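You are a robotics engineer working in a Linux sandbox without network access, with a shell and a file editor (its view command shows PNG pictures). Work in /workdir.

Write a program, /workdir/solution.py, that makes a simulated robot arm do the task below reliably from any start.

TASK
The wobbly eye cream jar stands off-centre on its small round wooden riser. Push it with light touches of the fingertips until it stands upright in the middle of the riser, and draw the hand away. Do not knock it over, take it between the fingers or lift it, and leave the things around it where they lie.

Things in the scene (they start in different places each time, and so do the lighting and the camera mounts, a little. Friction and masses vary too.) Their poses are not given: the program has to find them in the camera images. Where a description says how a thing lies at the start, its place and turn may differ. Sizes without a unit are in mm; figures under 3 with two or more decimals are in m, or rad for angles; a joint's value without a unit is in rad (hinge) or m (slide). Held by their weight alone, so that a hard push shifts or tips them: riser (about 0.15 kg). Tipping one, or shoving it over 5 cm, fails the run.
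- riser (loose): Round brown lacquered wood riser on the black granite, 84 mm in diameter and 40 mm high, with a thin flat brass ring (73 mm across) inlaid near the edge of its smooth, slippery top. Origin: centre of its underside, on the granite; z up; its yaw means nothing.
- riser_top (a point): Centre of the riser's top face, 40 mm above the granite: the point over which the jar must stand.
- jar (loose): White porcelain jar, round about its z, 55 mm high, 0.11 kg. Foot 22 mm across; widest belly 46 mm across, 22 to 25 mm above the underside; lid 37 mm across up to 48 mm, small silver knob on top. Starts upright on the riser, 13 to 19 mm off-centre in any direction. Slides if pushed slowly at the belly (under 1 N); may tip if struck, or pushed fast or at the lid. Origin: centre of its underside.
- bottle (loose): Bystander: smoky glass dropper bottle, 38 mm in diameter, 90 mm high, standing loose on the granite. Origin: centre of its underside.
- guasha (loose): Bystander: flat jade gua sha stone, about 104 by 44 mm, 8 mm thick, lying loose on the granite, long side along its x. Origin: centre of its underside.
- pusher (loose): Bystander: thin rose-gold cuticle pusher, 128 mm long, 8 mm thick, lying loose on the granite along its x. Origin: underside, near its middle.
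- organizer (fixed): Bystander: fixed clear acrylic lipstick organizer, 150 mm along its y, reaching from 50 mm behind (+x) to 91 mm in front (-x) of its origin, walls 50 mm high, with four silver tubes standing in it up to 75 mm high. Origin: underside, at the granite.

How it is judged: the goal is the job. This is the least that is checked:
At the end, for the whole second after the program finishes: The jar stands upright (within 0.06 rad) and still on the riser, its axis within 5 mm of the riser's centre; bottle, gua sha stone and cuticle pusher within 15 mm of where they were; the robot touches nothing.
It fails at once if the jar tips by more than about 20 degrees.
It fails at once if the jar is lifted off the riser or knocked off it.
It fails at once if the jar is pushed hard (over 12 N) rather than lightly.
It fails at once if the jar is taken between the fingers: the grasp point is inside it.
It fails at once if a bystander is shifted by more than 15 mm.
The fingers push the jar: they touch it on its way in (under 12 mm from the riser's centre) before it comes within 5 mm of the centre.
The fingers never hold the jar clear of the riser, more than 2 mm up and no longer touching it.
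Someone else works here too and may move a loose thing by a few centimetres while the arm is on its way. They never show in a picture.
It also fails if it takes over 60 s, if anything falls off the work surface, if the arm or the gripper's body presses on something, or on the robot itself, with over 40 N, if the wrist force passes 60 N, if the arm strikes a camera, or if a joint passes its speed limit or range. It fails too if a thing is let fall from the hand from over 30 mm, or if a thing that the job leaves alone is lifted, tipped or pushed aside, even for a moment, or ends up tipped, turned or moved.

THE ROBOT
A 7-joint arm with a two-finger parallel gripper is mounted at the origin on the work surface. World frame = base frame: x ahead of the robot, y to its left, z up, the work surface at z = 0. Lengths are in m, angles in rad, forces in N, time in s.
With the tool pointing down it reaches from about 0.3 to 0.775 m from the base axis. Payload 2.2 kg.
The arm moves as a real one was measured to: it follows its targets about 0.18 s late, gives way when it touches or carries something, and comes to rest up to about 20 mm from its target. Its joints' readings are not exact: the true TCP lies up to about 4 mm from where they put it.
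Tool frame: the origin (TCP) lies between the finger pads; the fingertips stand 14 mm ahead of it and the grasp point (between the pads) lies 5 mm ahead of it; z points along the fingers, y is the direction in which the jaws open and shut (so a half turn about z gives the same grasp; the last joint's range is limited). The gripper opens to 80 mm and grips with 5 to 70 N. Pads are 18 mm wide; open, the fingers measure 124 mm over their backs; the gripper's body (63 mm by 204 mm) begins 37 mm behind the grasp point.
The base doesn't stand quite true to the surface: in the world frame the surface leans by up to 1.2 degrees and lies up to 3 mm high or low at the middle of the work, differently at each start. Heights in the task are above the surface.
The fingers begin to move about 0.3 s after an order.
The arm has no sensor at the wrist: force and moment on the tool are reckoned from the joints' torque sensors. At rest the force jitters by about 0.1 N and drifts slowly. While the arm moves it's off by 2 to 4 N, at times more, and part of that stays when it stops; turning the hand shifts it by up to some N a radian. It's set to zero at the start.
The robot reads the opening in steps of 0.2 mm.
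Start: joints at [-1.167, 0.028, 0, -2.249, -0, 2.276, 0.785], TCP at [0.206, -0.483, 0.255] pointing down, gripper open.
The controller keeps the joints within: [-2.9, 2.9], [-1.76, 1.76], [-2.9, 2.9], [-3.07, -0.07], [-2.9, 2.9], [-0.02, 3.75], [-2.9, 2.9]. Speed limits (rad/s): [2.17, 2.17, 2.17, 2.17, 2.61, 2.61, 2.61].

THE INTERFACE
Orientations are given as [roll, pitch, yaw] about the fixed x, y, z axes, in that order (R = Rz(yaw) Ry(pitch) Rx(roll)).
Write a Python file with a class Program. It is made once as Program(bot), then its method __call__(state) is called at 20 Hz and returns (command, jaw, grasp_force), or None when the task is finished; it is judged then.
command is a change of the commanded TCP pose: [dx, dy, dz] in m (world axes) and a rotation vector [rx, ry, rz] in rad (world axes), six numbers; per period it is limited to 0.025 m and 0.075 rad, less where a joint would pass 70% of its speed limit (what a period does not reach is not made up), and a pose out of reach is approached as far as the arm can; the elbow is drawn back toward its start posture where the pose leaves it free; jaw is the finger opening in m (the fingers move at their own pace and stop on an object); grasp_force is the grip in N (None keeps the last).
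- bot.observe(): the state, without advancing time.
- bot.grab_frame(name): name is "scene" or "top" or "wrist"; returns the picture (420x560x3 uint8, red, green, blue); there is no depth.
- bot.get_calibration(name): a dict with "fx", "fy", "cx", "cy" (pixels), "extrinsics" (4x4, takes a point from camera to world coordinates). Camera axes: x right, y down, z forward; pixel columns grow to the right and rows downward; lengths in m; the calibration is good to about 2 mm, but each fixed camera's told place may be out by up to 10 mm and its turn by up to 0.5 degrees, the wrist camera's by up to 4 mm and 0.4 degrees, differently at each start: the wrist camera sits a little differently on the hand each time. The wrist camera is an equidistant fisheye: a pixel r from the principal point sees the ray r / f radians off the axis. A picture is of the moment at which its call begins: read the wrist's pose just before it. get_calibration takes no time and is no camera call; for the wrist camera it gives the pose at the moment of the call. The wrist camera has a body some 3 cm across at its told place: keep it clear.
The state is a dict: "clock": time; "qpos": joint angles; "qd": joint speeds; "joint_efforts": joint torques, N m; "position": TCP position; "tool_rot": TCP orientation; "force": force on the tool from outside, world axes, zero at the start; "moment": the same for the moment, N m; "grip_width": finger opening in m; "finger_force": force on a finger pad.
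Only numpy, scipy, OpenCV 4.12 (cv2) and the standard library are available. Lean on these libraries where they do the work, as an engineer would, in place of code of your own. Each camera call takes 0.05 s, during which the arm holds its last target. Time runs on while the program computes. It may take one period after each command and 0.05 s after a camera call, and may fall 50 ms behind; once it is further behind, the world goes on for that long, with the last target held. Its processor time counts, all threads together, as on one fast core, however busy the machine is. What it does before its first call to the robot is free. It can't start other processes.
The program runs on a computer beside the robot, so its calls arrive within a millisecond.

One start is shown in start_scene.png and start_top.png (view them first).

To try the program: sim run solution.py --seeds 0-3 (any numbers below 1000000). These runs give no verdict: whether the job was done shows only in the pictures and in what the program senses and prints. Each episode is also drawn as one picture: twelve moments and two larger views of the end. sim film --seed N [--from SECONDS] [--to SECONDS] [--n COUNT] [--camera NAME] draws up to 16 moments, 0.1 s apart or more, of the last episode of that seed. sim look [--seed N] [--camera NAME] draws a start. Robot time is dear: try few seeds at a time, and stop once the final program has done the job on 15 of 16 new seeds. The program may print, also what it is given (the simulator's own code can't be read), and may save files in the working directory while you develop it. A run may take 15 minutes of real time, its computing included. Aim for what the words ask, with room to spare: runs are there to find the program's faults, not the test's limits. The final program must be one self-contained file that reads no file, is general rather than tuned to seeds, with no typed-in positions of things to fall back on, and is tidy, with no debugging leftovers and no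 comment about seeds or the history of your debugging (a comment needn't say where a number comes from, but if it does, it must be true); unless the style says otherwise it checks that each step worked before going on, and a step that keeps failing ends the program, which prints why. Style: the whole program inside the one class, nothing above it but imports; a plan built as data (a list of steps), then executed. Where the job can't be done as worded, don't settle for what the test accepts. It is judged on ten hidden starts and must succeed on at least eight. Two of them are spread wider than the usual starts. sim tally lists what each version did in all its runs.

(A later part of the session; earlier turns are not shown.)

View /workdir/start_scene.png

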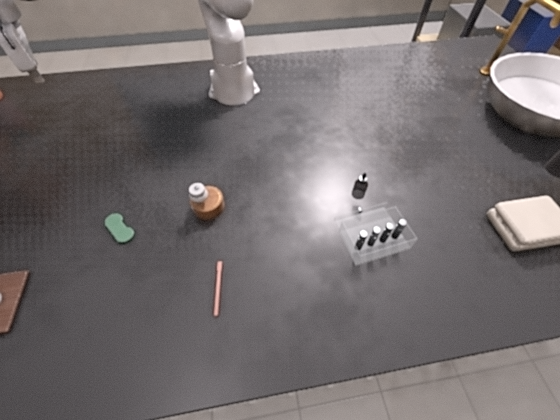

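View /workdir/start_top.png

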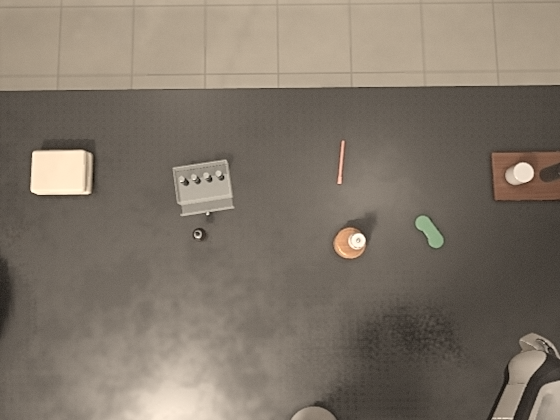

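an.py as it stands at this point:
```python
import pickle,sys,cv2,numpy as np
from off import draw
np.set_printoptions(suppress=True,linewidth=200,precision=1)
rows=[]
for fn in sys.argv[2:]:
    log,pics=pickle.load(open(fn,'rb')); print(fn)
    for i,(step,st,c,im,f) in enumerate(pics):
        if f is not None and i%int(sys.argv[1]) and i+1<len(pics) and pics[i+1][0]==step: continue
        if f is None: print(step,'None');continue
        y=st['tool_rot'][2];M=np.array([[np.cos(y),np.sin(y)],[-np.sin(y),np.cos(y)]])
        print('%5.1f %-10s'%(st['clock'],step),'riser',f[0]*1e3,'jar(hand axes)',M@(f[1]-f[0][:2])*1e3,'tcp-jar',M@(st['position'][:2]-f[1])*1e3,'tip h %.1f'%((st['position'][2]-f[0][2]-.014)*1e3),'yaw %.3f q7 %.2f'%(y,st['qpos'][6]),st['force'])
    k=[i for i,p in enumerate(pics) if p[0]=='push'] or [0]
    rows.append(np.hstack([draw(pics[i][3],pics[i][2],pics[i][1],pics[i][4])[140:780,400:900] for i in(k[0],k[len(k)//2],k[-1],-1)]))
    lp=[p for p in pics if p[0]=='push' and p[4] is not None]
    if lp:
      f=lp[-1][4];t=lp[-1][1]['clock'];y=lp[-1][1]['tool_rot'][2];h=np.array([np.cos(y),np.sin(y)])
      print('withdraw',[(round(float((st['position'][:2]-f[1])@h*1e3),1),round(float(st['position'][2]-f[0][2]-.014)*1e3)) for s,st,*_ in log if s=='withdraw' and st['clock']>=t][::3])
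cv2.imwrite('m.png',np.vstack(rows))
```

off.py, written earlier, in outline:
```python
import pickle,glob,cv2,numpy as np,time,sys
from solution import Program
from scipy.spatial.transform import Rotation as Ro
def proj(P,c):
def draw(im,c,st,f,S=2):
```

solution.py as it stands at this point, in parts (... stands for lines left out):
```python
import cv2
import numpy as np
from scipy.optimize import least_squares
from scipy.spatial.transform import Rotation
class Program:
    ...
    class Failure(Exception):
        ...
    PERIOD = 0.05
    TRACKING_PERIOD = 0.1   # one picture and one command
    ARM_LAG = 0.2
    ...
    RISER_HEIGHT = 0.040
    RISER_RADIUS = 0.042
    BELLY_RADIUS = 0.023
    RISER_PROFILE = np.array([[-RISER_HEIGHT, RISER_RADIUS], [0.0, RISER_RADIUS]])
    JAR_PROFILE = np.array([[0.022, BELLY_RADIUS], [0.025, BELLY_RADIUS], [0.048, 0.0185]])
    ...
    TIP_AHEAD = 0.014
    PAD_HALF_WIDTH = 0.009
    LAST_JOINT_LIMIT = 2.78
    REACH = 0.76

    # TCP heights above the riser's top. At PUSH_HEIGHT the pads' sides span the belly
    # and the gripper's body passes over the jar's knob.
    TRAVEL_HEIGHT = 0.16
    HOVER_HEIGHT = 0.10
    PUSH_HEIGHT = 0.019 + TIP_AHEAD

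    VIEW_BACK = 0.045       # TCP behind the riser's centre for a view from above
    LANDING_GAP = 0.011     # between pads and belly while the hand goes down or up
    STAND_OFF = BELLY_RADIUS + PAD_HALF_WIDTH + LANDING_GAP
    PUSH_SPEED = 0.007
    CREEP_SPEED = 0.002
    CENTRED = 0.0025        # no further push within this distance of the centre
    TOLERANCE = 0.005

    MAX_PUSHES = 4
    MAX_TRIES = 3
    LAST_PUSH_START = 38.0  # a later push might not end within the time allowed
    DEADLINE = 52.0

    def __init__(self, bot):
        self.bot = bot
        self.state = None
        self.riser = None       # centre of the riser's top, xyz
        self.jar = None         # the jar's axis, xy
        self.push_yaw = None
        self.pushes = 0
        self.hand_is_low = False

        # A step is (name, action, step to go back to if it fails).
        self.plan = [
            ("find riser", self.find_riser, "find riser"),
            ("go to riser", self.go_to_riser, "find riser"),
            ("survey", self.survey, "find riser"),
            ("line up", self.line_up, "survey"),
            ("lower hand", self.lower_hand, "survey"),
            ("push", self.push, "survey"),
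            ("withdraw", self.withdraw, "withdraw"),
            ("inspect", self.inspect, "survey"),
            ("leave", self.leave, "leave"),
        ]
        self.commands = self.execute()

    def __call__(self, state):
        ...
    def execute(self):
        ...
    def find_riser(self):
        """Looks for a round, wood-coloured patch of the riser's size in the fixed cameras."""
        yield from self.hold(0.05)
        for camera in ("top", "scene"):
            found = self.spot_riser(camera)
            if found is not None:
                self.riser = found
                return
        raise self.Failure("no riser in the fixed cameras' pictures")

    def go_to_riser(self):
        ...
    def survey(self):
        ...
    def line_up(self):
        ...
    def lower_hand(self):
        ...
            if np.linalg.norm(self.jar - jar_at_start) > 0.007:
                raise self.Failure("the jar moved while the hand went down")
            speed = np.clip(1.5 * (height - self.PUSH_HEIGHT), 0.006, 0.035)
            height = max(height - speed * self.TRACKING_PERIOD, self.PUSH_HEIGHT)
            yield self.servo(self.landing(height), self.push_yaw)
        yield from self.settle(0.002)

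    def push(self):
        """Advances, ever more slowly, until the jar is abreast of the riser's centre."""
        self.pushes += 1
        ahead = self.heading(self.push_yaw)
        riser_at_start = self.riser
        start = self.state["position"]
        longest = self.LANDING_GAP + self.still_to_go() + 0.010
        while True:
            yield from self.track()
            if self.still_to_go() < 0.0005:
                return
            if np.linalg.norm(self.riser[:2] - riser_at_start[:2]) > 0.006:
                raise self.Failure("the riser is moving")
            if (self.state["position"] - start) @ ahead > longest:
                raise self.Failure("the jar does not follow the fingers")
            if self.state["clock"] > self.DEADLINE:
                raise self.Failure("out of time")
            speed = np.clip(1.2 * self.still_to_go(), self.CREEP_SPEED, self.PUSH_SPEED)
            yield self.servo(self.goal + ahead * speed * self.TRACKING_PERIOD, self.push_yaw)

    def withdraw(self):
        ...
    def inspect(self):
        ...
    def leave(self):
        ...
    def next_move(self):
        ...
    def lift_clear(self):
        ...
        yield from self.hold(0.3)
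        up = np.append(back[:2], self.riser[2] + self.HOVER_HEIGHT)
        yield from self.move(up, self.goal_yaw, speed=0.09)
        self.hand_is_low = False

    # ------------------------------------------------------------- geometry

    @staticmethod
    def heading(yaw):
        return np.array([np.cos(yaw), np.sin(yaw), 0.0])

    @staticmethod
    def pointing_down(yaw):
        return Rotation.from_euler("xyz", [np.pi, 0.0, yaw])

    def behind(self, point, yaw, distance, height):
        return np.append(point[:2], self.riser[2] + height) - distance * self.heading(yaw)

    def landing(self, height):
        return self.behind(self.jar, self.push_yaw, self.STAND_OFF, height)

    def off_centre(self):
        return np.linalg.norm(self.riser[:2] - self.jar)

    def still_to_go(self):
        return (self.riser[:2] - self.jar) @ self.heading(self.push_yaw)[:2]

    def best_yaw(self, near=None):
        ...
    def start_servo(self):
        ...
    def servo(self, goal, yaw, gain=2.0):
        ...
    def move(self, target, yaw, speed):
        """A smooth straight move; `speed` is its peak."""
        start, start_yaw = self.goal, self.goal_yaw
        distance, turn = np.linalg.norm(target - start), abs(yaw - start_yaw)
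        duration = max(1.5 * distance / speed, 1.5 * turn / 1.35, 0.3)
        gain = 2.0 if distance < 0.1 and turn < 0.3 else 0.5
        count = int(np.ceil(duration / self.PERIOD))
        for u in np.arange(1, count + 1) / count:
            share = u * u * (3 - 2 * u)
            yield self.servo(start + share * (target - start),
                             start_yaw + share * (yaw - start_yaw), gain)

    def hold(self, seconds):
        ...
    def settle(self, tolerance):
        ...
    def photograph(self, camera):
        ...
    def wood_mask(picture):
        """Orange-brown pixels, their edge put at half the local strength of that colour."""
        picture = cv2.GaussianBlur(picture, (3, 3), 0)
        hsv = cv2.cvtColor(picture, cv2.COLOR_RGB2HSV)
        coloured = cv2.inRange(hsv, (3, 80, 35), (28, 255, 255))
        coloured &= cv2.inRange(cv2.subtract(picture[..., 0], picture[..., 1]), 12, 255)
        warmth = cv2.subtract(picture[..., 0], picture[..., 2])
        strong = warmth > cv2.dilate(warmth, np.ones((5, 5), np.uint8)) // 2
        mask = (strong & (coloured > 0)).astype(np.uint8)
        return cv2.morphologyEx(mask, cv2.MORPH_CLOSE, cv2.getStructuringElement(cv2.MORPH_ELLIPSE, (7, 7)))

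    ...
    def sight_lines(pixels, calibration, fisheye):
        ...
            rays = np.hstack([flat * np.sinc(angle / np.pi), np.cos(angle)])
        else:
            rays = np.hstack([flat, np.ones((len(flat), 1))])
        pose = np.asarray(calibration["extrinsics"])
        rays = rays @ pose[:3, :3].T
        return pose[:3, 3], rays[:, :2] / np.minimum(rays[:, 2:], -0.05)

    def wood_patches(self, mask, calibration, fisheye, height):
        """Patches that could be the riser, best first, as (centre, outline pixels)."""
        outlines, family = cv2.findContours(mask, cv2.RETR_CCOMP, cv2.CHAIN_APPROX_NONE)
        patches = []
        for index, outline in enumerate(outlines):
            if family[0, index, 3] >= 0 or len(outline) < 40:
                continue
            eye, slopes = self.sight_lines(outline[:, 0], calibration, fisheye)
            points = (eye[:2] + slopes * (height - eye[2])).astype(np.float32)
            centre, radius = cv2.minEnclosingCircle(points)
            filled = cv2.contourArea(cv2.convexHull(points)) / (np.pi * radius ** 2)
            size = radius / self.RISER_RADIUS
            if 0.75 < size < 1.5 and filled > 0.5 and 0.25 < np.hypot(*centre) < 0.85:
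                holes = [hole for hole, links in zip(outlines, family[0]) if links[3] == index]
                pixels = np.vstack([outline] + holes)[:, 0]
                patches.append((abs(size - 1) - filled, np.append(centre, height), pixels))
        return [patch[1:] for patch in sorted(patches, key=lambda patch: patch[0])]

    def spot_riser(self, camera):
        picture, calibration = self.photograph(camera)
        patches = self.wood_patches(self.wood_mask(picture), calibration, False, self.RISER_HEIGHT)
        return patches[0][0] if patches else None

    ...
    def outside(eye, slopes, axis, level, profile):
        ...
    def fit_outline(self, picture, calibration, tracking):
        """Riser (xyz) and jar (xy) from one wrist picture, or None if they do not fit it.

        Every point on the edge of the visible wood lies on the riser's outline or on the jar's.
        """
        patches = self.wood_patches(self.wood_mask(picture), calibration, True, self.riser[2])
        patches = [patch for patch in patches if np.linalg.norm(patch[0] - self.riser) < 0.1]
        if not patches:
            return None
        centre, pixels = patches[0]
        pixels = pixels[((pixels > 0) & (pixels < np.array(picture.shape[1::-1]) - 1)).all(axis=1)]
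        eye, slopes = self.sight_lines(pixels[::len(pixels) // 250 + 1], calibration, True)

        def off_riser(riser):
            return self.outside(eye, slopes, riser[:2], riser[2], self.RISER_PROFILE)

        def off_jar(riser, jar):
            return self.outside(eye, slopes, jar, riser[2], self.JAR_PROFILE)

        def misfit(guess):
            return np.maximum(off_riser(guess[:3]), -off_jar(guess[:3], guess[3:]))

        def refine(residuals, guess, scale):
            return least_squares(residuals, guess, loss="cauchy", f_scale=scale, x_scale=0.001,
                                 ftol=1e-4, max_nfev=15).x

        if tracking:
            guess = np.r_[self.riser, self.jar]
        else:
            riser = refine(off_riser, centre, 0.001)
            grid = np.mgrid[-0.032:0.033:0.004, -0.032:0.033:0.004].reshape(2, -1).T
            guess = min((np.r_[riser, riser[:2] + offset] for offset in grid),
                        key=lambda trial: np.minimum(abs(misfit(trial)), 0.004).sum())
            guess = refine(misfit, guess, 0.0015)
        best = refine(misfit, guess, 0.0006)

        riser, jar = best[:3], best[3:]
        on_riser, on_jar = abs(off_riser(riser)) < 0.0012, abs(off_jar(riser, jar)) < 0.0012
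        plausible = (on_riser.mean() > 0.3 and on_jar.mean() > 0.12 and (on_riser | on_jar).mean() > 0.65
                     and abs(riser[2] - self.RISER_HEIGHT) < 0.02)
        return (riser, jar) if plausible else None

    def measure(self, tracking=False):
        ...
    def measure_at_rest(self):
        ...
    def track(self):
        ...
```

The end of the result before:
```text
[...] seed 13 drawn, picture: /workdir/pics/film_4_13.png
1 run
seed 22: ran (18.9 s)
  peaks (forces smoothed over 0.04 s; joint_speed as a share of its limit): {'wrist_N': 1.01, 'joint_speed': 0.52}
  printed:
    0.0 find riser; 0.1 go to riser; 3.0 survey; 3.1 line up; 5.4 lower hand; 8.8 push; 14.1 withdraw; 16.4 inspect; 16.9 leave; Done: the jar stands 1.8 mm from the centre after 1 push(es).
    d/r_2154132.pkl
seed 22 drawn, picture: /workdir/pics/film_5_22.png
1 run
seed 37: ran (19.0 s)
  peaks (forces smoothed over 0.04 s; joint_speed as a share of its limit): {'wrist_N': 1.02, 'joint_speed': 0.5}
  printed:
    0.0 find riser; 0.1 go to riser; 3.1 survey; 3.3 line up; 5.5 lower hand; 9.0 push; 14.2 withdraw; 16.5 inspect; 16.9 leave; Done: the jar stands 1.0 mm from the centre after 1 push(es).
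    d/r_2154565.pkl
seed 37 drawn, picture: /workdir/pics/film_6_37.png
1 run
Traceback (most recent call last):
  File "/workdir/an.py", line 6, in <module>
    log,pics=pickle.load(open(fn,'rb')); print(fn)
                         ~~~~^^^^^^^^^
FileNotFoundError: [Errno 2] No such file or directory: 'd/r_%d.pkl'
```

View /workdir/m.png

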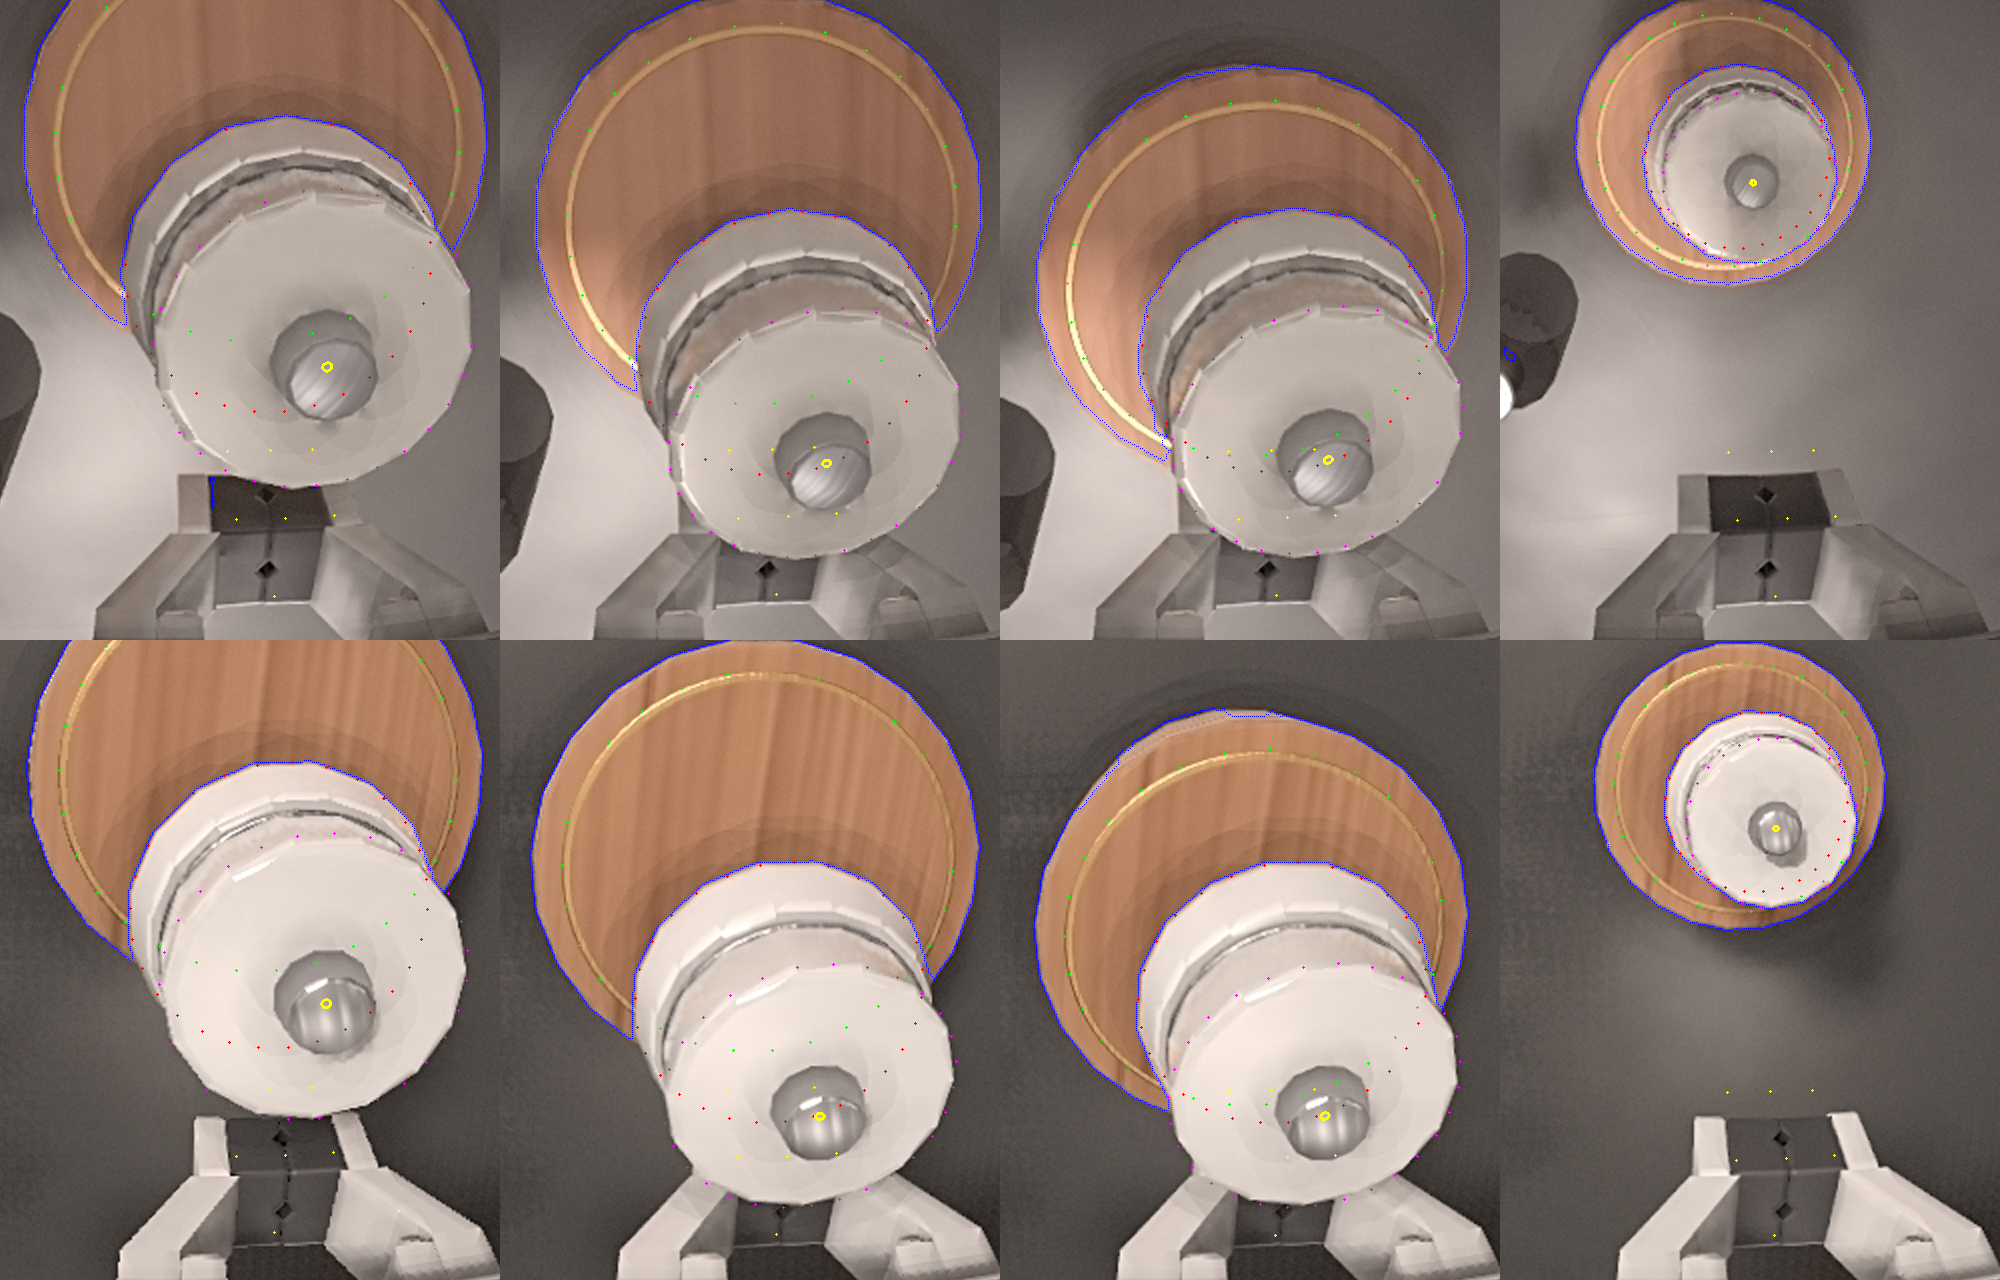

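```bash
cd /workdir; ls -la d; python3 - <<'E'
import pickle,glob,os
fn=max(glob.glob('d/r_*'),key=os.path.getsize)
u=pickle._Unpickler(open(fn,'rb'))
try:u.load()
except Exception as e: print(repr(e))
log=u.metastack[0][0]; pics=[p for p in u.metastack[1] if isinstance(p,tuple) and len(p)==5]
print(len(log),len(pics)); pickle.dump((log,pics),open('d/s13.pkl','wb'))
E
python3 an.py 6 d/s13.pkl d/r_2154132.pkl d/r_2154565.pkl
```

View /workdir/m.png

```text
total 277216
drwxr-xr-x 2 agent agent     4096 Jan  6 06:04 .
drwxr-xr-x 5 agent agent     4096 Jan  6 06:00 ..
-rw-r--r-- 1 agent agent 14636772 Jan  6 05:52 ex1_14730.pkl
-rw-r--r-- 1 agent agent 36928677 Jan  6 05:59 r_2151791.pkl
-rw-r--r-- 1 agent agent 41885250 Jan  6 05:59 r_2151824.pkl
-rw-r--r-- 1 agent agent 67108864 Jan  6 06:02 r_2153510.pkl
-rw-r--r-- 1 agent agent 61645661 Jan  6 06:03 r_2154132.pkl
-rw-r--r-- 1 agent agent 61647017 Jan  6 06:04 r_2154565.pkl
EOFError()
411 94
d/s13.pkl
  3.6 survey     riser [709.8 -23.5  38.7] jar(hand axes) [  3.9 -12.7] tcp-jar [-41.2  33.9] tip h 144.1 yaw -0.023 q7 0.91 [ 3.6 -2.6  1.9]
  6.0 line up    riser [713.4 -18.3  38.5] jar(hand axes) [-12.8  -0.5] tcp-jar [-47.9   3.5] tip h 84.1 yaw 1.858 q7 -1.06 [7.2 1.9 1.4]
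  6.8 lower hand riser [713.1 -17.7  38.6] jar(hand axes) [-13.1   0.1] tcp-jar [-42.1   1.1] tip h 79.5 yaw 1.904 q7 -1.11 [7.7 0.7 2.2]
  7.3 lower hand riser [713.  -17.3  38.6] jar(hand axes) [-13.2  -0.1] tcp-jar [-43.3   1.3] tip h 53.0 yaw 1.895 q7 -1.12 [ 8.8 -0.8  2.5]
  8.0 lower hand riser [712.8 -16.7  38.6] jar(hand axes) [-13.3  -0.1] tcp-jar [-42.9   0. ] tip h 32.6 yaw 1.895 q7 -1.13 [8.4 0.2 2.7]
  8.6 lower hand riser [712.7 -16.4  38.6] jar(hand axes) [-13.4  -0.1] tcp-jar [-43.   0.] tip h 23.3 yaw 1.895 q7 -1.14 [9.  0.  2.8]
  9.2 lower hand riser [712.7 -16.4  38.6] jar(hand axes) [-13.4  -0.1] tcp-jar [-43.1  -0.1] tip h 20.4 yaw 1.895 q7 -1.14 [ 8.9 -0.3  2.9]
  9.3 lower hand riser [712.7 -16.3  38.5] jar(hand axes) [-13.4  -0.1] tcp-jar [-43.  -0.] tip h 19.4 yaw 1.895 q7 -1.15 [ 8.7 -0.6  2.4]
  9.8 push       riser [712.7 -16.3  38.7] jar(hand axes) [-13.4  -0.1] tcp-jar [-42.3  -0.4] tip h 18.1 yaw 1.895 q7 -1.15 [ 9.  -1.1  2.2]
 10.3 push       riser [712.5 -16.3  38.8] jar(hand axes) [-13.4  -0.1] tcp-jar [-38.2  -2.7] tip h 17.7 yaw 1.896 q7 -1.15 [ 8.6 -1.3  1.3]
 10.9 push       riser [712.4 -16.2  38.9] jar(hand axes) [-13.5  -0.1] tcp-jar [-34.8  -4.5] tip h 17.4 yaw 1.896 q7 -1.15 [ 9.3 -1.4  1.1]
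 11.6 push       riser [712.2 -16.1  39. ] jar(hand axes) [-12.8   0.2] tcp-jar [-31.3  -2.9] tip h 15.9 yaw 1.897 q7 -1.15 [ 8.9 -1.   0.2]
 12.2 push       riser [712. -16.  39.] jar(hand axes) [-7.5  1.2] tcp-jar [-31.1  -1.3] tip h 19.5 yaw 1.899 q7 -1.15 [ 9.  -2.4 -0.4]
 12.8 push       riser [711.9 -16.1  39. ] jar(hand axes) [-2.8  1.3] tcp-jar [-31.4  -1.5] tip h 18.2 yaw 1.900 q7 -1.15 [ 8.4 -1.9  0.2]
 13.3 push       riser [711.9 -16.2  39.1] jar(hand axes) [-1.2  1.2] tcp-jar [-31.6  -1.9] tip h 18.4 yaw 1.898 q7 -1.15 [ 8.2 -2.5  1.1]
 13.8 push       riser [711.8 -16.2  39.1] jar(hand axes) [-0.4  1.1] tcp-jar [-31.6  -2. ] tip h 18.4 yaw 1.897 q7 -1.15 [ 8.1 -2.3  1.3]
 16.5 inspect    riser [712.2 -17.7  39.1] jar(hand axes) [-2.7  1. ] tcp-jar [-41.5  -2.6] tip h 90.6 yaw 1.895 q7 -1.18 [ 8.4 -0.2 -0.7]
 17.4 line up    riser [712.4 -19.1  39. ] jar(hand axes) [-2.7 -0. ] tcp-jar [-42.2   0.3] tip h 87.1 yaw 1.531 q7 -0.86 [ 8.6 -0.9  0. ]
 18.1 lower hand riser [712.4 -19.   38.9] jar(hand axes) [-2.7  0. ] tcp-jar [-42.2   2.9] tip h 82.1 yaw 1.525 q7 -0.85 [ 7.9 -1.1  2.9]
 18.8 lower hand riser [712.3 -18.3  38.8] jar(hand axes) [-2.8  0. ] tcp-jar [-43.3   4.4] tip h 53.0 yaw 1.524 q7 -0.85 [ 7.8 -2.2  1.5]
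 19.1 lower hand riser [712.3 -18.   38.8] jar(hand axes) [-2.8  0. ] tcp-jar [-43.3   4.8] tip h 41.1 yaw 1.525 q7 -0.85 [ 7.9 -2.3  1.9]
withdraw [(-31.5, 18), (-31.3, 18), (-31.9, 19), (-34.1, 19), (-36.7, 21), (-39.1, 22), (-40.5, 23), (-40.9, 23), (-41.1, 23), (-41.8, 25), (-42.6, 31), (-43.3, 43), (-43.7, 59), (-43.8, 74), (-31.2, 18), (-30.9, 18), (-31.0, 18), (-31.3, 19), (-33.4, 21), (-37.4, 23), (-41.0, 23), (-42.4, 23), (-42.3, 23), (-42.4, 25), (-42.8, 31), (-42.8, 44), (-42.6, 60), (-42.2, 75)]
d/r_2154132.pkl
  3.1 survey     riser [611.1 -57.9  35.7] jar(hand axes) [ 5.5 16.1] tcp-jar [-55.3  -7.2] tip h 148.3 yaw -0.080 q7 0.84 [-0.1 -1.5  0.6]
  5.5 line up    riser [611.2 -52.4  35.7] jar(hand axes) [-17.2  -0.3] tcp-jar [-38.   3.] tip h 83.8 yaw -1.986 q7 2.75 [-1.5  1.5  2. ]
  6.2 lower hand riser [611.  -52.4  35.8] jar(hand axes) [-17.2  -0.2] tcp-jar [-43.6   1.9] tip h 80.5 yaw -1.986 q7 2.76 [-0.6  1.3  2.8]
  6.8 lower hand riser [611.  -51.5  35.7] jar(hand axes) [-17.3  -0.4] tcp-jar [-44.3   1.5] tip h 51.8 yaw -1.985 q7 2.76 [0.1 0.8 2.6]
  7.4 lower hand riser [610.9 -50.9  36.2] jar(hand axes) [-17.3  -0.1] tcp-jar [-44.1  -0.8] tip h 32.4 yaw -1.972 q7 2.74 [-0.9  1.5  1.6]
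  8.0 lower hand riser [611.  -50.7  36.4] jar(hand axes) [-17.4  -0.1] tcp-jar [-42.6  -1. ] tip h 23.1 yaw -1.969 q7 2.73 [-2.1  2.8  1.1]
  8.6 lower hand riser [611.  -50.6  36.4] jar(hand axes) [-17.4  -0.1] tcp-jar [-42.5  -1.2] tip h 20.5 yaw -1.969 q7 2.73 [-2.   2.3  1. ]
  8.7 lower hand riser [611.  -50.6  36.4] jar(hand axes) [-17.4  -0.1] tcp-jar [-42.5  -1.3] tip h 19.9 yaw -1.969 q7 2.73 [-2.2  2.1  1. ]
  9.2 push       riser [611.  -50.5  36.5] jar(hand axes) [-17.4  -0.2] tcp-jar [-41.   -0.9] tip h 18.1 yaw -1.971 q7 2.73 [-2.2  3.3  1.3]
  9.8 push       riser [611.1 -50.5  36.3] jar(hand axes) [-17.5  -0.4] tcp-jar [-36.5   1. ] tip h 18.4 yaw -1.971 q7 2.73 [-1.2  4.   0.7]
 10.4 push       riser [611.2 -50.4  36.1] jar(hand axes) [-17.6  -0.3] tcp-jar [-32.9   2.5] tip h 18.5 yaw -1.971 q7 2.72 [-0.2  3.6  0.5]
 11.0 push       riser [611.2 -50.3  36. ] jar(hand axes) [-17.4  -0.4] tcp-jar [-29.3   2.8] tip h 17.2 yaw -1.970 q7 2.71 [0.7 3.6 1.9]
 11.6 push       riser [611.4 -50.3  35.8] jar(hand axes) [-12.2  -1. ] tcp-jar [-28.9   1.3] tip h 17.1 yaw -1.971 q7 2.71 [1.6 3.5 0.7]
 12.2 push       riser [611.4 -50.5  35.5] jar(hand axes) [-7.5 -1.4] tcp-jar [-29.2   0.4] tip h 20.3 yaw -1.971 q7 2.70 [0.3 2.4 0.1]
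 12.8 push       riser [611.5 -50.5  35.2] jar(hand axes) [-3.5 -1.3] tcp-jar [-29.1   0.5] tip h 20.2 yaw -1.971 q7 2.69 [-0.   1.9  0.7]
 13.4 push       riser [611.5 -50.5  35.2] jar(hand axes) [-1.4 -1.2] tcp-jar [-29.4   0.6] tip h 20.3 yaw -1.971 q7 2.69 [-0.5  2.6  0.8]
 14.0 push       riser [611.5 -50.6  35.1] jar(hand axes) [-0.5 -1.2] tcp-jar [-29.3   0.5] tip h 20.3 yaw -1.971 q7 2.69 [-0.9  2.9  1. ]
 14.1 push       riser [611.5 -50.5  35.1] jar(hand axes) [-0.3 -1.1] tcp-jar [-29.3   0.5] tip h 20.3 yaw -1.971 q7 2.69 [-0.9  2.9  0.9]
 16.9 inspect    riser [611.3 -52.6  35.6] jar(hand axes) [-1.5 -1. ] tcp-jar [-45.8   1. ] tip h 90.1 yaw -1.970 q7 2.73 [-0.8  2.  -1.2]
withdraw [(-29.2, 20), (-29.1, 20), (-29.6, 21), (-31.5, 21), (-34.0, 23), (-36.6, 24), (-39.0, 26), (-41.0, 26), (-42.0, 26), (-42.4, 26), (-43.0, 28), (-43.9, 34), (-44.6, 45), (-45.0, 60), (-44.7, 75)]
d/r_2154565.pkl
  3.4 survey     riser [659.9 -63.5  39.7] jar(hand axes) [ 3.9 15.8] tcp-jar [-44.1  -0. ] tip h 143.8 yaw -0.085 q7 0.89 [-0.2 -2.1 -1.2]
  5.6 line up    riser [660.  -60.6  39.1] jar(hand axes) [-16.3  -0.1] tcp-jar [-40.6   2.7] tip h 84.2 yaw -1.905 q7 2.65 [ 3.2  1.3 -0.4]
  6.3 lower hand riser [659.9 -60.6  39.1] jar(hand axes) [-16.3  -0.2] tcp-jar [-42.5   1.3] tip h 81.0 yaw -1.910 q7 2.66 [4.  1.2 0.6]
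  7.0 lower hand riser [659.9 -59.8  39.1] jar(hand axes) [-16.4   0.1] tcp-jar [-44.9   0.3] tip h 53.6 yaw -1.905 q7 2.66 [1.7 2.2 1.2]
  7.5 lower hand riser [660.  -59.2  38.6] jar(hand axes) [-16.5  -0.1] tcp-jar [-43.4   0.2] tip h 32.8 yaw -1.904 q7 2.65 [2.7 1.  1. ]
  8.2 lower hand riser [660.  -58.9  38.4] jar(hand axes) [-16.5  -0.1] tcp-jar [-43.3  -0.3] tip h 23.2 yaw -1.897 q7 2.65 [2.5 1.7 1. ]
  8.8 lower hand riser [660.  -58.8  38.6] jar(hand axes) [-16.5  -0. ] tcp-jar [-43.4  -0.6] tip h 20.5 yaw -1.897 q7 2.64 [2.5 1.7 1.1]
  8.9 lower hand riser [660.  -58.8  38.5] jar(hand axes) [-16.5  -0. ] tcp-jar [-43.3  -0.7] tip h 19.5 yaw -1.897 q7 2.64 [2.5 1.7 0.7]
  9.3 push       riser [660.  -58.7  38.5] jar(hand axes) [-16.5  -0.1] tcp-jar [-42.5  -0.6] tip h 18.2 yaw -1.897 q7 2.64 [ 2.6  2.5 -0. ]
  9.9 push       riser [660.1 -58.7  38.3] jar(hand axes) [-16.6  -0.2] tcp-jar [-37.6   1. ] tip h 18.4 yaw -1.897 q7 2.64 [ 2.7  3.3 -0.4]
 10.6 push       riser [660.2 -58.7  38. ] jar(hand axes) [-16.8  -0.2] tcp-jar [-32.9   1.5] tip h 17.4 yaw -1.895 q7 2.63 [ 3.5  2.9 -0.2]
 11.2 push       riser [660.4 -58.6  37.9] jar(hand axes) [-16.4  -0.3] tcp-jar [-29.4   1.7] tip h 16.7 yaw -1.895 q7 2.63 [ 3.5  2.9 -0.7]
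 11.8 push       riser [660.5 -58.7  37.7] jar(hand axes) [-11.6  -0.5] tcp-jar [-29.3   0.1] tip h 19.8 yaw -1.895 q7 2.62 [ 3.3  3.  -1. ]
 12.3 push       riser [660.7 -59.   37.7] jar(hand axes) [-7.4 -0.6] tcp-jar [-29.3  -0.5] tip h 20.0 yaw -1.895 q7 2.62 [ 2.7  3.8 -1. ]
 12.9 push       riser [660.9 -59.2  37.7] jar(hand axes) [-3.4 -0.3] tcp-jar [-29.3  -0.7] tip h 19.8 yaw -1.895 q7 2.62 [ 2.   4.6 -1.3]
 13.6 push       riser [660.9 -59.3  37.6] jar(hand axes) [-1.5 -0.3] tcp-jar [-29.5  -0.8] tip h 19.9 yaw -1.895 q7 2.61 [ 2.3  4.6 -0.6]
 14.2 push       riser [661.  -59.3  37.6] jar(hand axes) [-0.5 -0.3] tcp-jar [-29.5  -0.9] tip h 19.9 yaw -1.895 q7 2.61 [ 1.9  4.8 -0.6]
 14.2 push       riser [661.  -59.4  37.6] jar(hand axes) [-0.3 -0.3] tcp-jar [-29.5  -0.9] tip h 19.9 yaw -1.895 q7 2.61 [ 1.8  4.8 -0.6]
 17.0 inspect    riser [660.4 -60.9  38.6] jar(hand axes) [-1.  -0.3] tcp-jar [-44.8  -0.8] tip h 89.3 yaw -1.895 q7 2.65 [ 2.5  2.4 -1. ]
withdraw [(-29.4, 20), (-29.2, 20), (-30.2, 20), (-32.3, 21), (-35.0, 23), (-37.8, 24), (-40.0, 25), (-41.4, 25), (-42.2, 25), (-42.6, 26), (-43.0, 28), (-43.5, 36), (-43.9, 50), (-44.2, 65), (-44.2, 79)]
```

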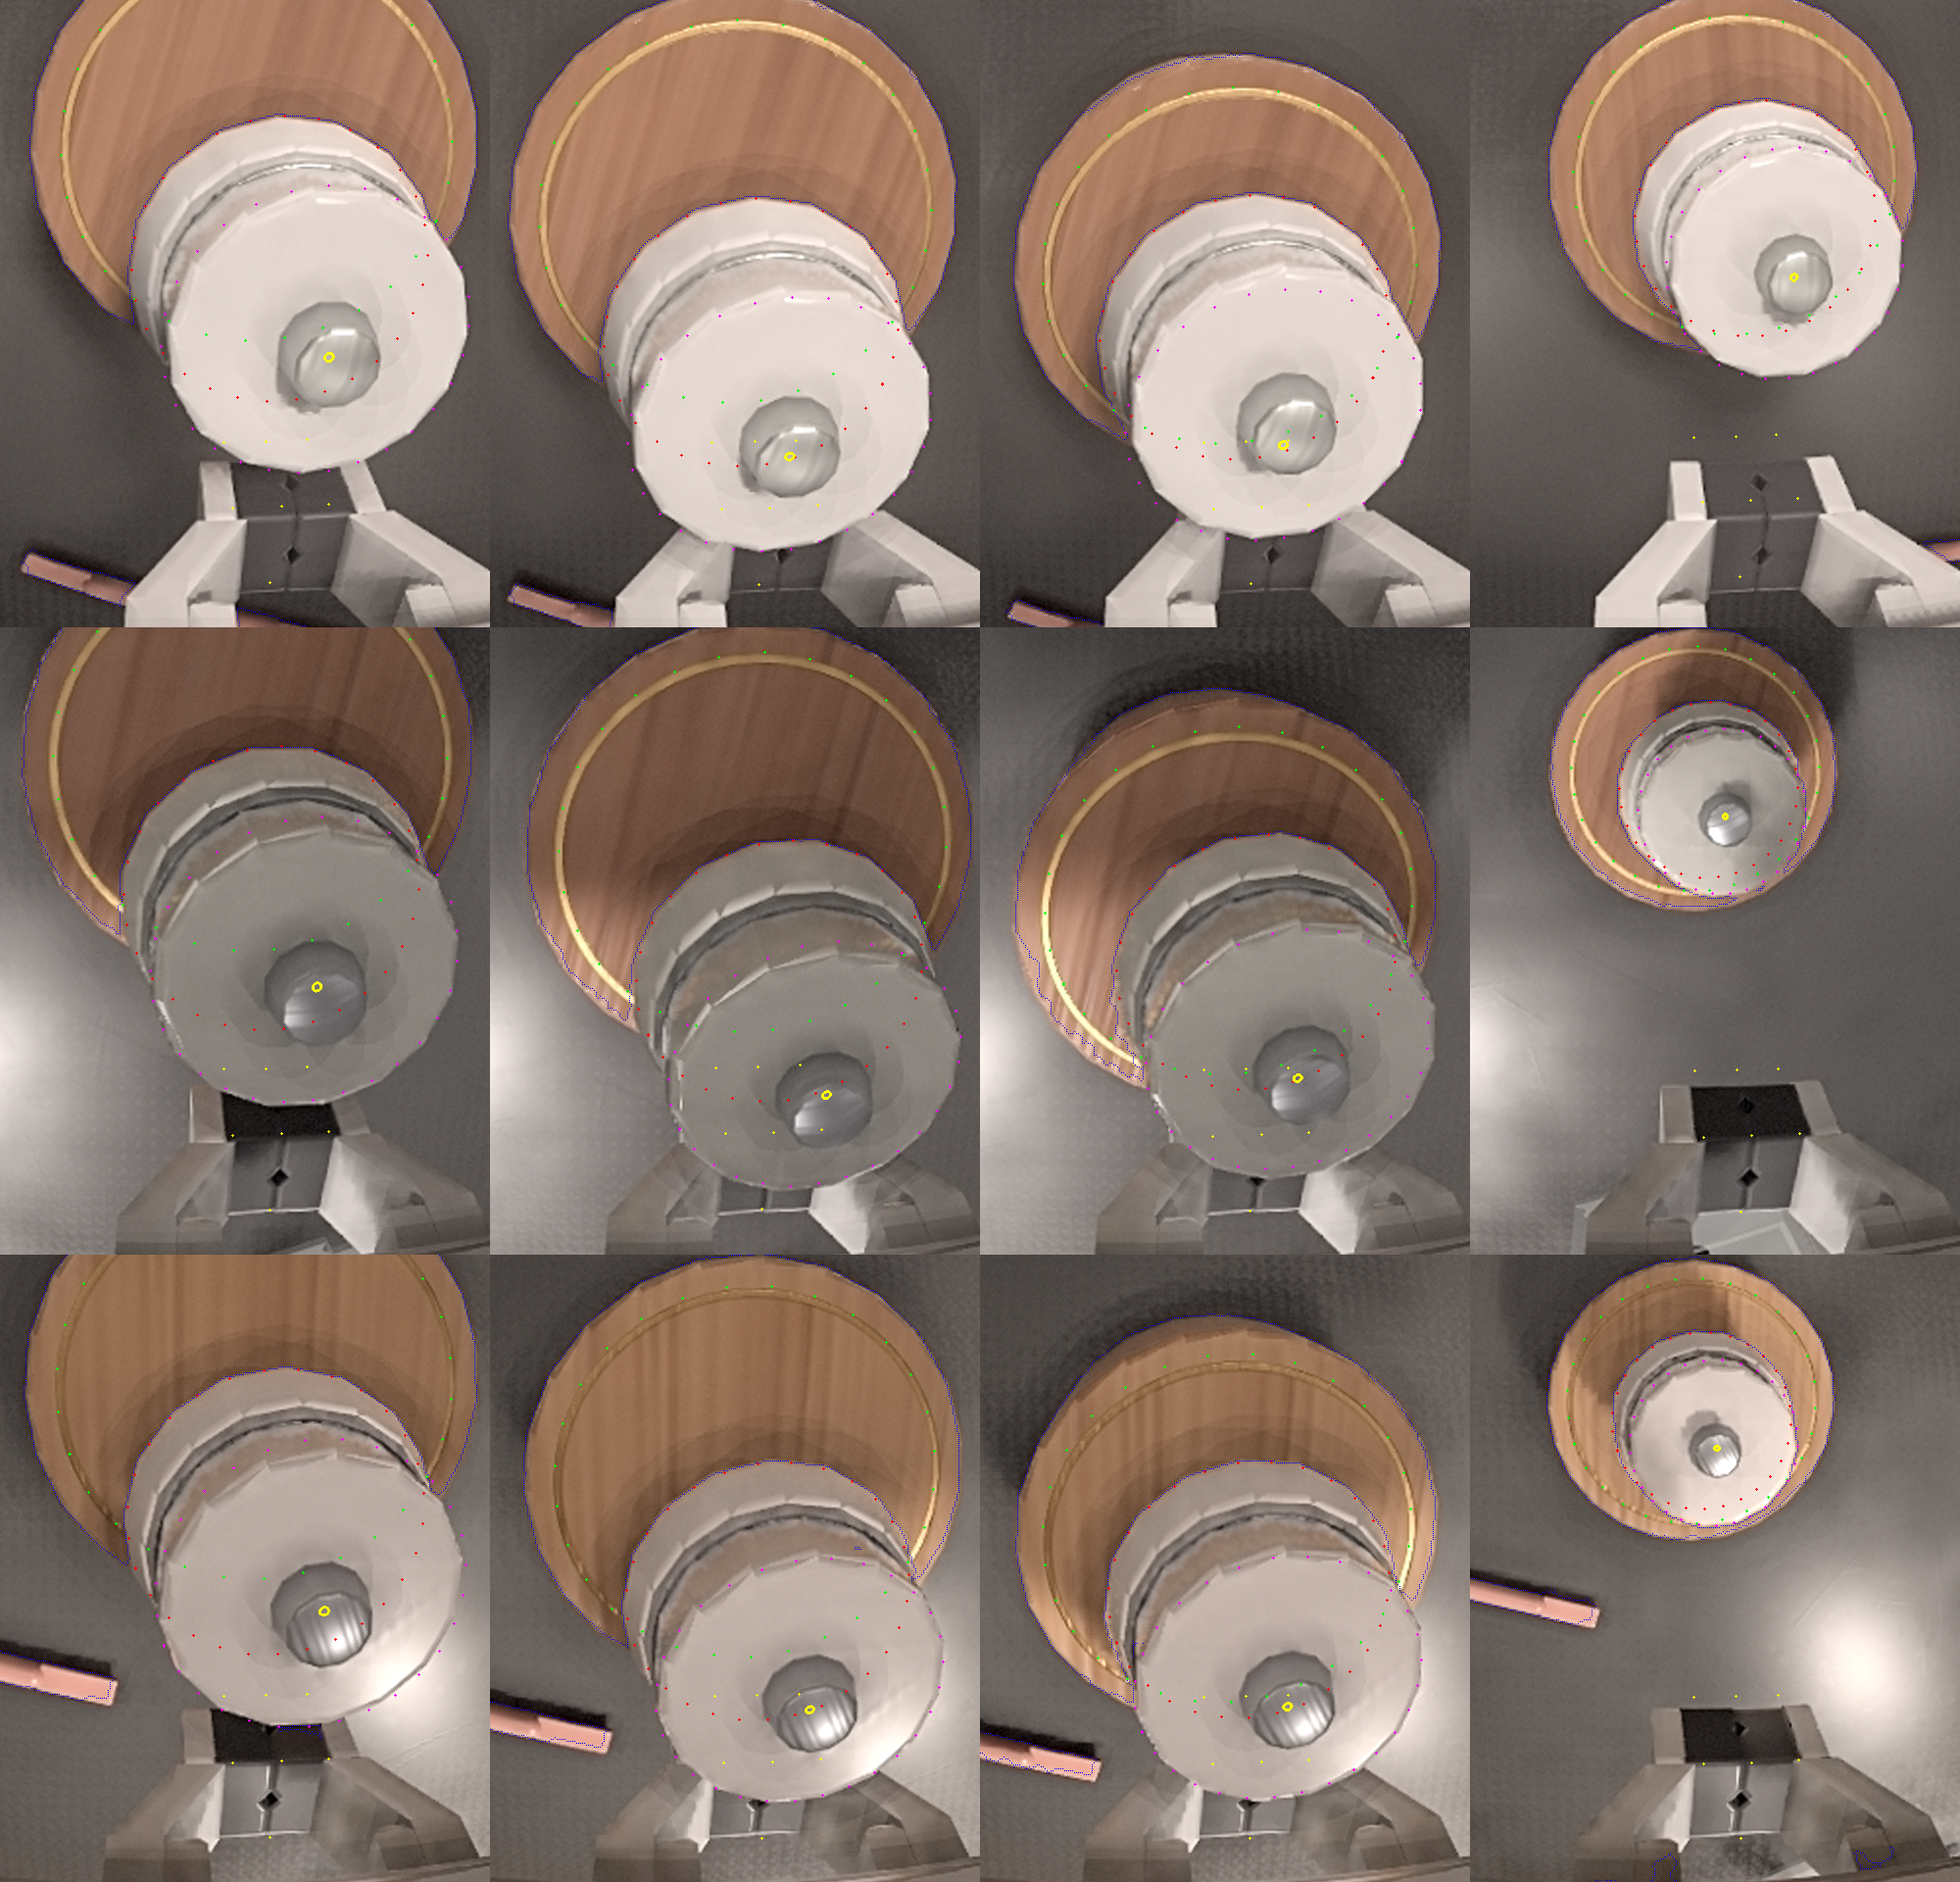

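```bash
cd /workdir; python3 - <<'E'
s=open('solution.py').read()
a=s.index("    def wood_patches(");b=s.index("    @staticmethod\n    def outside(")
s=s[:a]+'''    def wood_outlines(self, picture):
        outlines, _ = cv2.findContours(self.wood_mask(picture), cv2.RETR_LIST, cv2.CHAIN_APPROX_NONE)
        return [outline[:, 0] for outline in outlines if len(outline) >= 30]

    def search_disc(self, outlines, calibration, fisheye, middle, span):
        """The centre of a riser-sized disc of wood within `span` of `middle`, or None.

        The wood is mapped onto the level of `middle` and matched against a rim that has
        wood just inside it and none just outside.
        """
        cell = 0.003
        half = round((span + 0.06) / cell)
        polygons = []
        for outline in outlines:
            eye, slopes = self.sight_lines(outline, calibration, fisheye)
            points = eye[:2] + slopes * (middle[2] - eye[2])
            polygons.append(np.round((points - middle[:2]) / cell + half).astype(np.int32))
        wood = cv2.fillPoly(np.zeros((2 * half + 1, 2 * half + 1), np.float32), polygons, 1.0)
        beyond = cell * np.hypot(*np.mgrid[-20:21, -20:21]) - self.RISER_RADIUS
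        inner, outer = abs(beyond + 0.006) < 0.006, abs(beyond - 0.011) < 0.006
        rim = (inner / inner.sum() - 2 * outer / outer.sum()).astype(np.float32)
        _, score, _, place = cv2.minMaxLoc(cv2.matchTemplate(wood, rim, cv2.TM_CCORR))
        if score < 0.3:
            return None
        return np.append(middle[:2] + cell * (np.array(place) + 20 - half), middle[2])

    def spot_riser(self, camera):
        """Searches the half of the arm's reach that lies ahead of it."""
        picture, calibration = self.photograph(camera)
        middle = np.array([self.REACH / 2, 0.0, self.RISER_HEIGHT])
        return self.search_disc(self.wood_outlines(picture), calibration, False, middle, 0.6 * self.REACH)

'''+s[b:]
a=s.index("        patches = self.wood_patches(");b=s.index("        def off_riser(")
s=s[:a]+'''        outlines = self.wood_outlines(picture)
        centre = self.riser if tracking else self.search_disc(outlines, calibration, True, self.riser, 0.1)
        if centre is None or not outlines:
            return None
        pixels = np.vstack(outlines)
        pixels = pixels[((pixels > 0) & (pixels < np.array(picture.shape[1::-1]) - 1)).all(axis=1)]
        eye, slopes = self.sight_lines(pixels, calibration, True)
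        slopes = slopes[self.outside(eye, slopes, centre[:2], centre[2], self.RISER_PROFILE) < 0.008]
        if len(slopes) < 100:
            return None
        slopes = slopes[::len(slopes) // 250 + 1]

'''+s[b:]
s=s.replace('''        coloured &= cv2.inRange(cv2.subtract(picture[..., 0], picture[..., 1]), 12, 255)
        warmth = cv2.subtract(picture[..., 0], picture[..., 2])
''','''        redness = cv2.subtract(picture[..., 0], picture[..., 1])
        warmth = cv2.subtract(picture[..., 0], picture[..., 2])
        coloured = ((coloured > 0) & (redness >= 12)) | ((redness > 28) & (warmth > 45))
''').replace("(strong & (coloured > 0))","(strong & coloured)")
s=s.replace('''at half the local strength of that colour."""''','''at half the local strength of that colour.

        Glare on the lacquer lowers the saturation but keeps the differences between channels.
        """''')
s=s.replace("Looks for a round, wood-coloured patch of the riser's size in the fixed cameras.","Looks for a wood-coloured disc of the riser's size in the fixed cameras.")
s=s.replace("> 0.65\n","> 0.6\n")
# motion
s=s.replace('''            ("push", self.push''','''            ("close in", self.close_in, "survey"),
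            ("push", self.push''')
s=s.replace('''    def push(self):''','''    def close_in(self):
        """A short run-up and a pause take up the joints' friction before the jar is touched."""
        yield from self.move(self.goal + self.RUN_UP * self.stroke(), self.push_yaw, speed=0.012)
        yield from self.hold(1.5)

    def push(self):''')
s=s.replace("longest = self.LANDING_GAP + self.still_to_go() + 0.010","longest = self.LANDING_GAP - self.RUN_UP + self.still_to_go() + 0.010")
s=s.replace("self.goal + ahead * speed * self.TRACKING_PERIOD","self.goal + self.stroke() * speed * self.TRACKING_PERIOD")
s=s.replace('''    def off_centre(self):''','''    def stroke(self):
        """The pushing direction. It slopes down, since a rising pad would rock the jar."""
        return self.heading(self.push_yaw) - [0.0, 0.0, self.PUSH_SLOPE]

    def off_centre(self):''')
s=s.replace("    PUSH_SPEED = 0.007\n","    RUN_UP = 0.006\n    PUSH_SLOPE = 0.1\n    PUSH_SPEED = 0.005\n")
s=s.replace("PUSH_HEIGHT = 0.019 +","PUSH_HEIGHT = 0.021 +")
s=s.replace("gain=2.0","gain=2.8").replace("gain = 2.0 if","gain = 2.8 if").replace("LAST_PUSH_START = 38.0","LAST_PUSH_START = 36.0")
open('solution.py','w').write(s)
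E
for s in $(seq 10 17); do f=$(sim look --seed $s --camera scene | awk '{print $2}'); cp $f L/scene_$s.png; done
cat > off2.py <<'E'
import pickle,glob,cv2,numpy as np,time
from solution import Program
from off import draw
np.set_printoptions(suppress=True,linewidth=200,precision=1)
P=Program(None)
log,pics=pickle.load(open(glob.glob('d/ex1*')[0],'rb'))
for nm,c,rng in(('top',pics[0][2],range(10,40)),('scene',pics[1][2],range(10,18))):
  for s in rng:
    im=cv2.imread(f'L/{nm}_{s}.png')[...,::-1].copy();P.photograph=lambda n:(im,c);t=time.time();r=P.spot_riser(nm);print(s,None if r is None else r[:2]*1e3,end='; ')
  print(time.time()-t)
rs=np.random.RandomState(0);V=[]
for fn in ['d/s13.pkl']+[f for f in glob.glob('d/r_*') if '2153510' not in f]:
    _,pics=pickle.load(open(fn,'rb'));D={k:[] for k in('full','track','pusher','glare')};T=0
    for step,st,c,im,f in pics[::3]:
        for k in D:
            P.riser=f[0]+(np.r_[rs.uniform(-.04,.04,2),rs.uniform(-.004,.004)] if k!='track' else .001);P.jar=f[1]+.001
            i2=im.copy()
            from off import proj
            a=rs.uniform(0,6.28);b=a+rs.uniform(-1.5,1.5);p=f[0]+.044*np.array([np.cos(a),np.sin(a),0])
            if k=='pusher':
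                u=proj([p,p+.1*np.array([np.cos(b),np.sin(b),0])],c).astype(int);cv2.line(i2,tuple(map(int,u[0])),tuple(map(int,u[1])),(225,155,130),16)
            if k=='glare':
                u=proj([f[0]+(p-f[0])*rs.rand()],c)[0];y,x=np.mgrid[:420,:560];i2=np.clip(i2+(90*np.exp(-((x-u[0])**2+(y-u[1])**2)/2/35**2))[...,None]*[1,.95,.9],0,255).astype(np.uint8)
            t=time.time();g=P.fit_outline(i2,c,k=='track');T=max(T,time.time()-t)
            D[k].append(np.nan if g is None else 1e3*np.linalg.norm(g[1]-g[0][:2]-f[1]+f[0][:2]))
            if not D[k][-1]<2 and len(V)<6: V.append(cv2.resize(draw(i2,c,st,g),(560,420)))
    print(fn,{k:(int(np.isnan(v).sum()),round(float(np.nanmax(v)),1)) for k,v in D.items()},len(pics[::3]),T)
while len(V)<6:V.append(np.zeros((420,560,3),np.uint8))
cv2.imwrite('m.png',np.vstack([np.hstack(V[:3]),np.hstack(V[3:])]))
E
python3 off2.py
```

```text
10 [575.  30.]; 11 [ 611. -111.]; 12 [467. 171.]; 13 [722. -18.]; 14 [506.  75.]; 15 [536. 120.]; 16 [458.  15.]; 17 [ 695. -135.]; 18 [599.  42.]; 19 [581. 108.]; 20 [650. -99.]; 21 [569. -42.]; 22 [626. -75.]; 23 [632.  87.]; 24 [530.  54.]; 25 [ 506. -138.]; 26 [509. -78.]; 27 [488. -72.]; 28 [683. 174.]; 29 [458. -60.]; 30 [ 485. -102.]; 31 [638. -39.]; 32 [506. -24.]; 33 [659.  72.]; 34 [527. -39.]; 35 [ 593. -111.]; 36 [434. -18.]; 37 [665. -81.]; 38 [ 542. -129.]; 39 [491. -21.]; 0.004172325134277344
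10 [548.   6.]; 11 [641. -99.]; 12 [503. 165.]; 13 [740. -21.]; 14 [497.  48.]; 15 [545. 108.]; 16 [500.  24.]; 17 [ 725. -114.]; 0.004557132720947266
d/s13.pkl {'full': (0, 0.8), 'track': (0, 0.8), 'pusher': (0, 0.8), 'glare': (0, 1.1)} 32 0.047141313552856445
d/r_2154565.pkl {'full': (0, 0.7), 'track': (0, 0.7), 'pusher': (0, 0.8), 'glare': (0, 1.0)} 29 0.06235003471374512
d/r_2154132.pkl {'full': (0, 0.5), 'track': (0, 0.5), 'pusher': (0, 0.6), 'glare': (0, 1.2)} 29 0.0648338794708252
d/r_2151824.pkl {'full': (0, 0.8), 'track': (0, 0.8), 'pusher': (0, 0.8), 'glare': (0, 0.4)} 20 0.054143428802490234
d/r_2151791.pkl {'full': (0, 0.7), 'track': (0, 0.7), 'pusher': (0, 0.7), 'glare': (0, 1.0)} 18 0.05153393745422363
```

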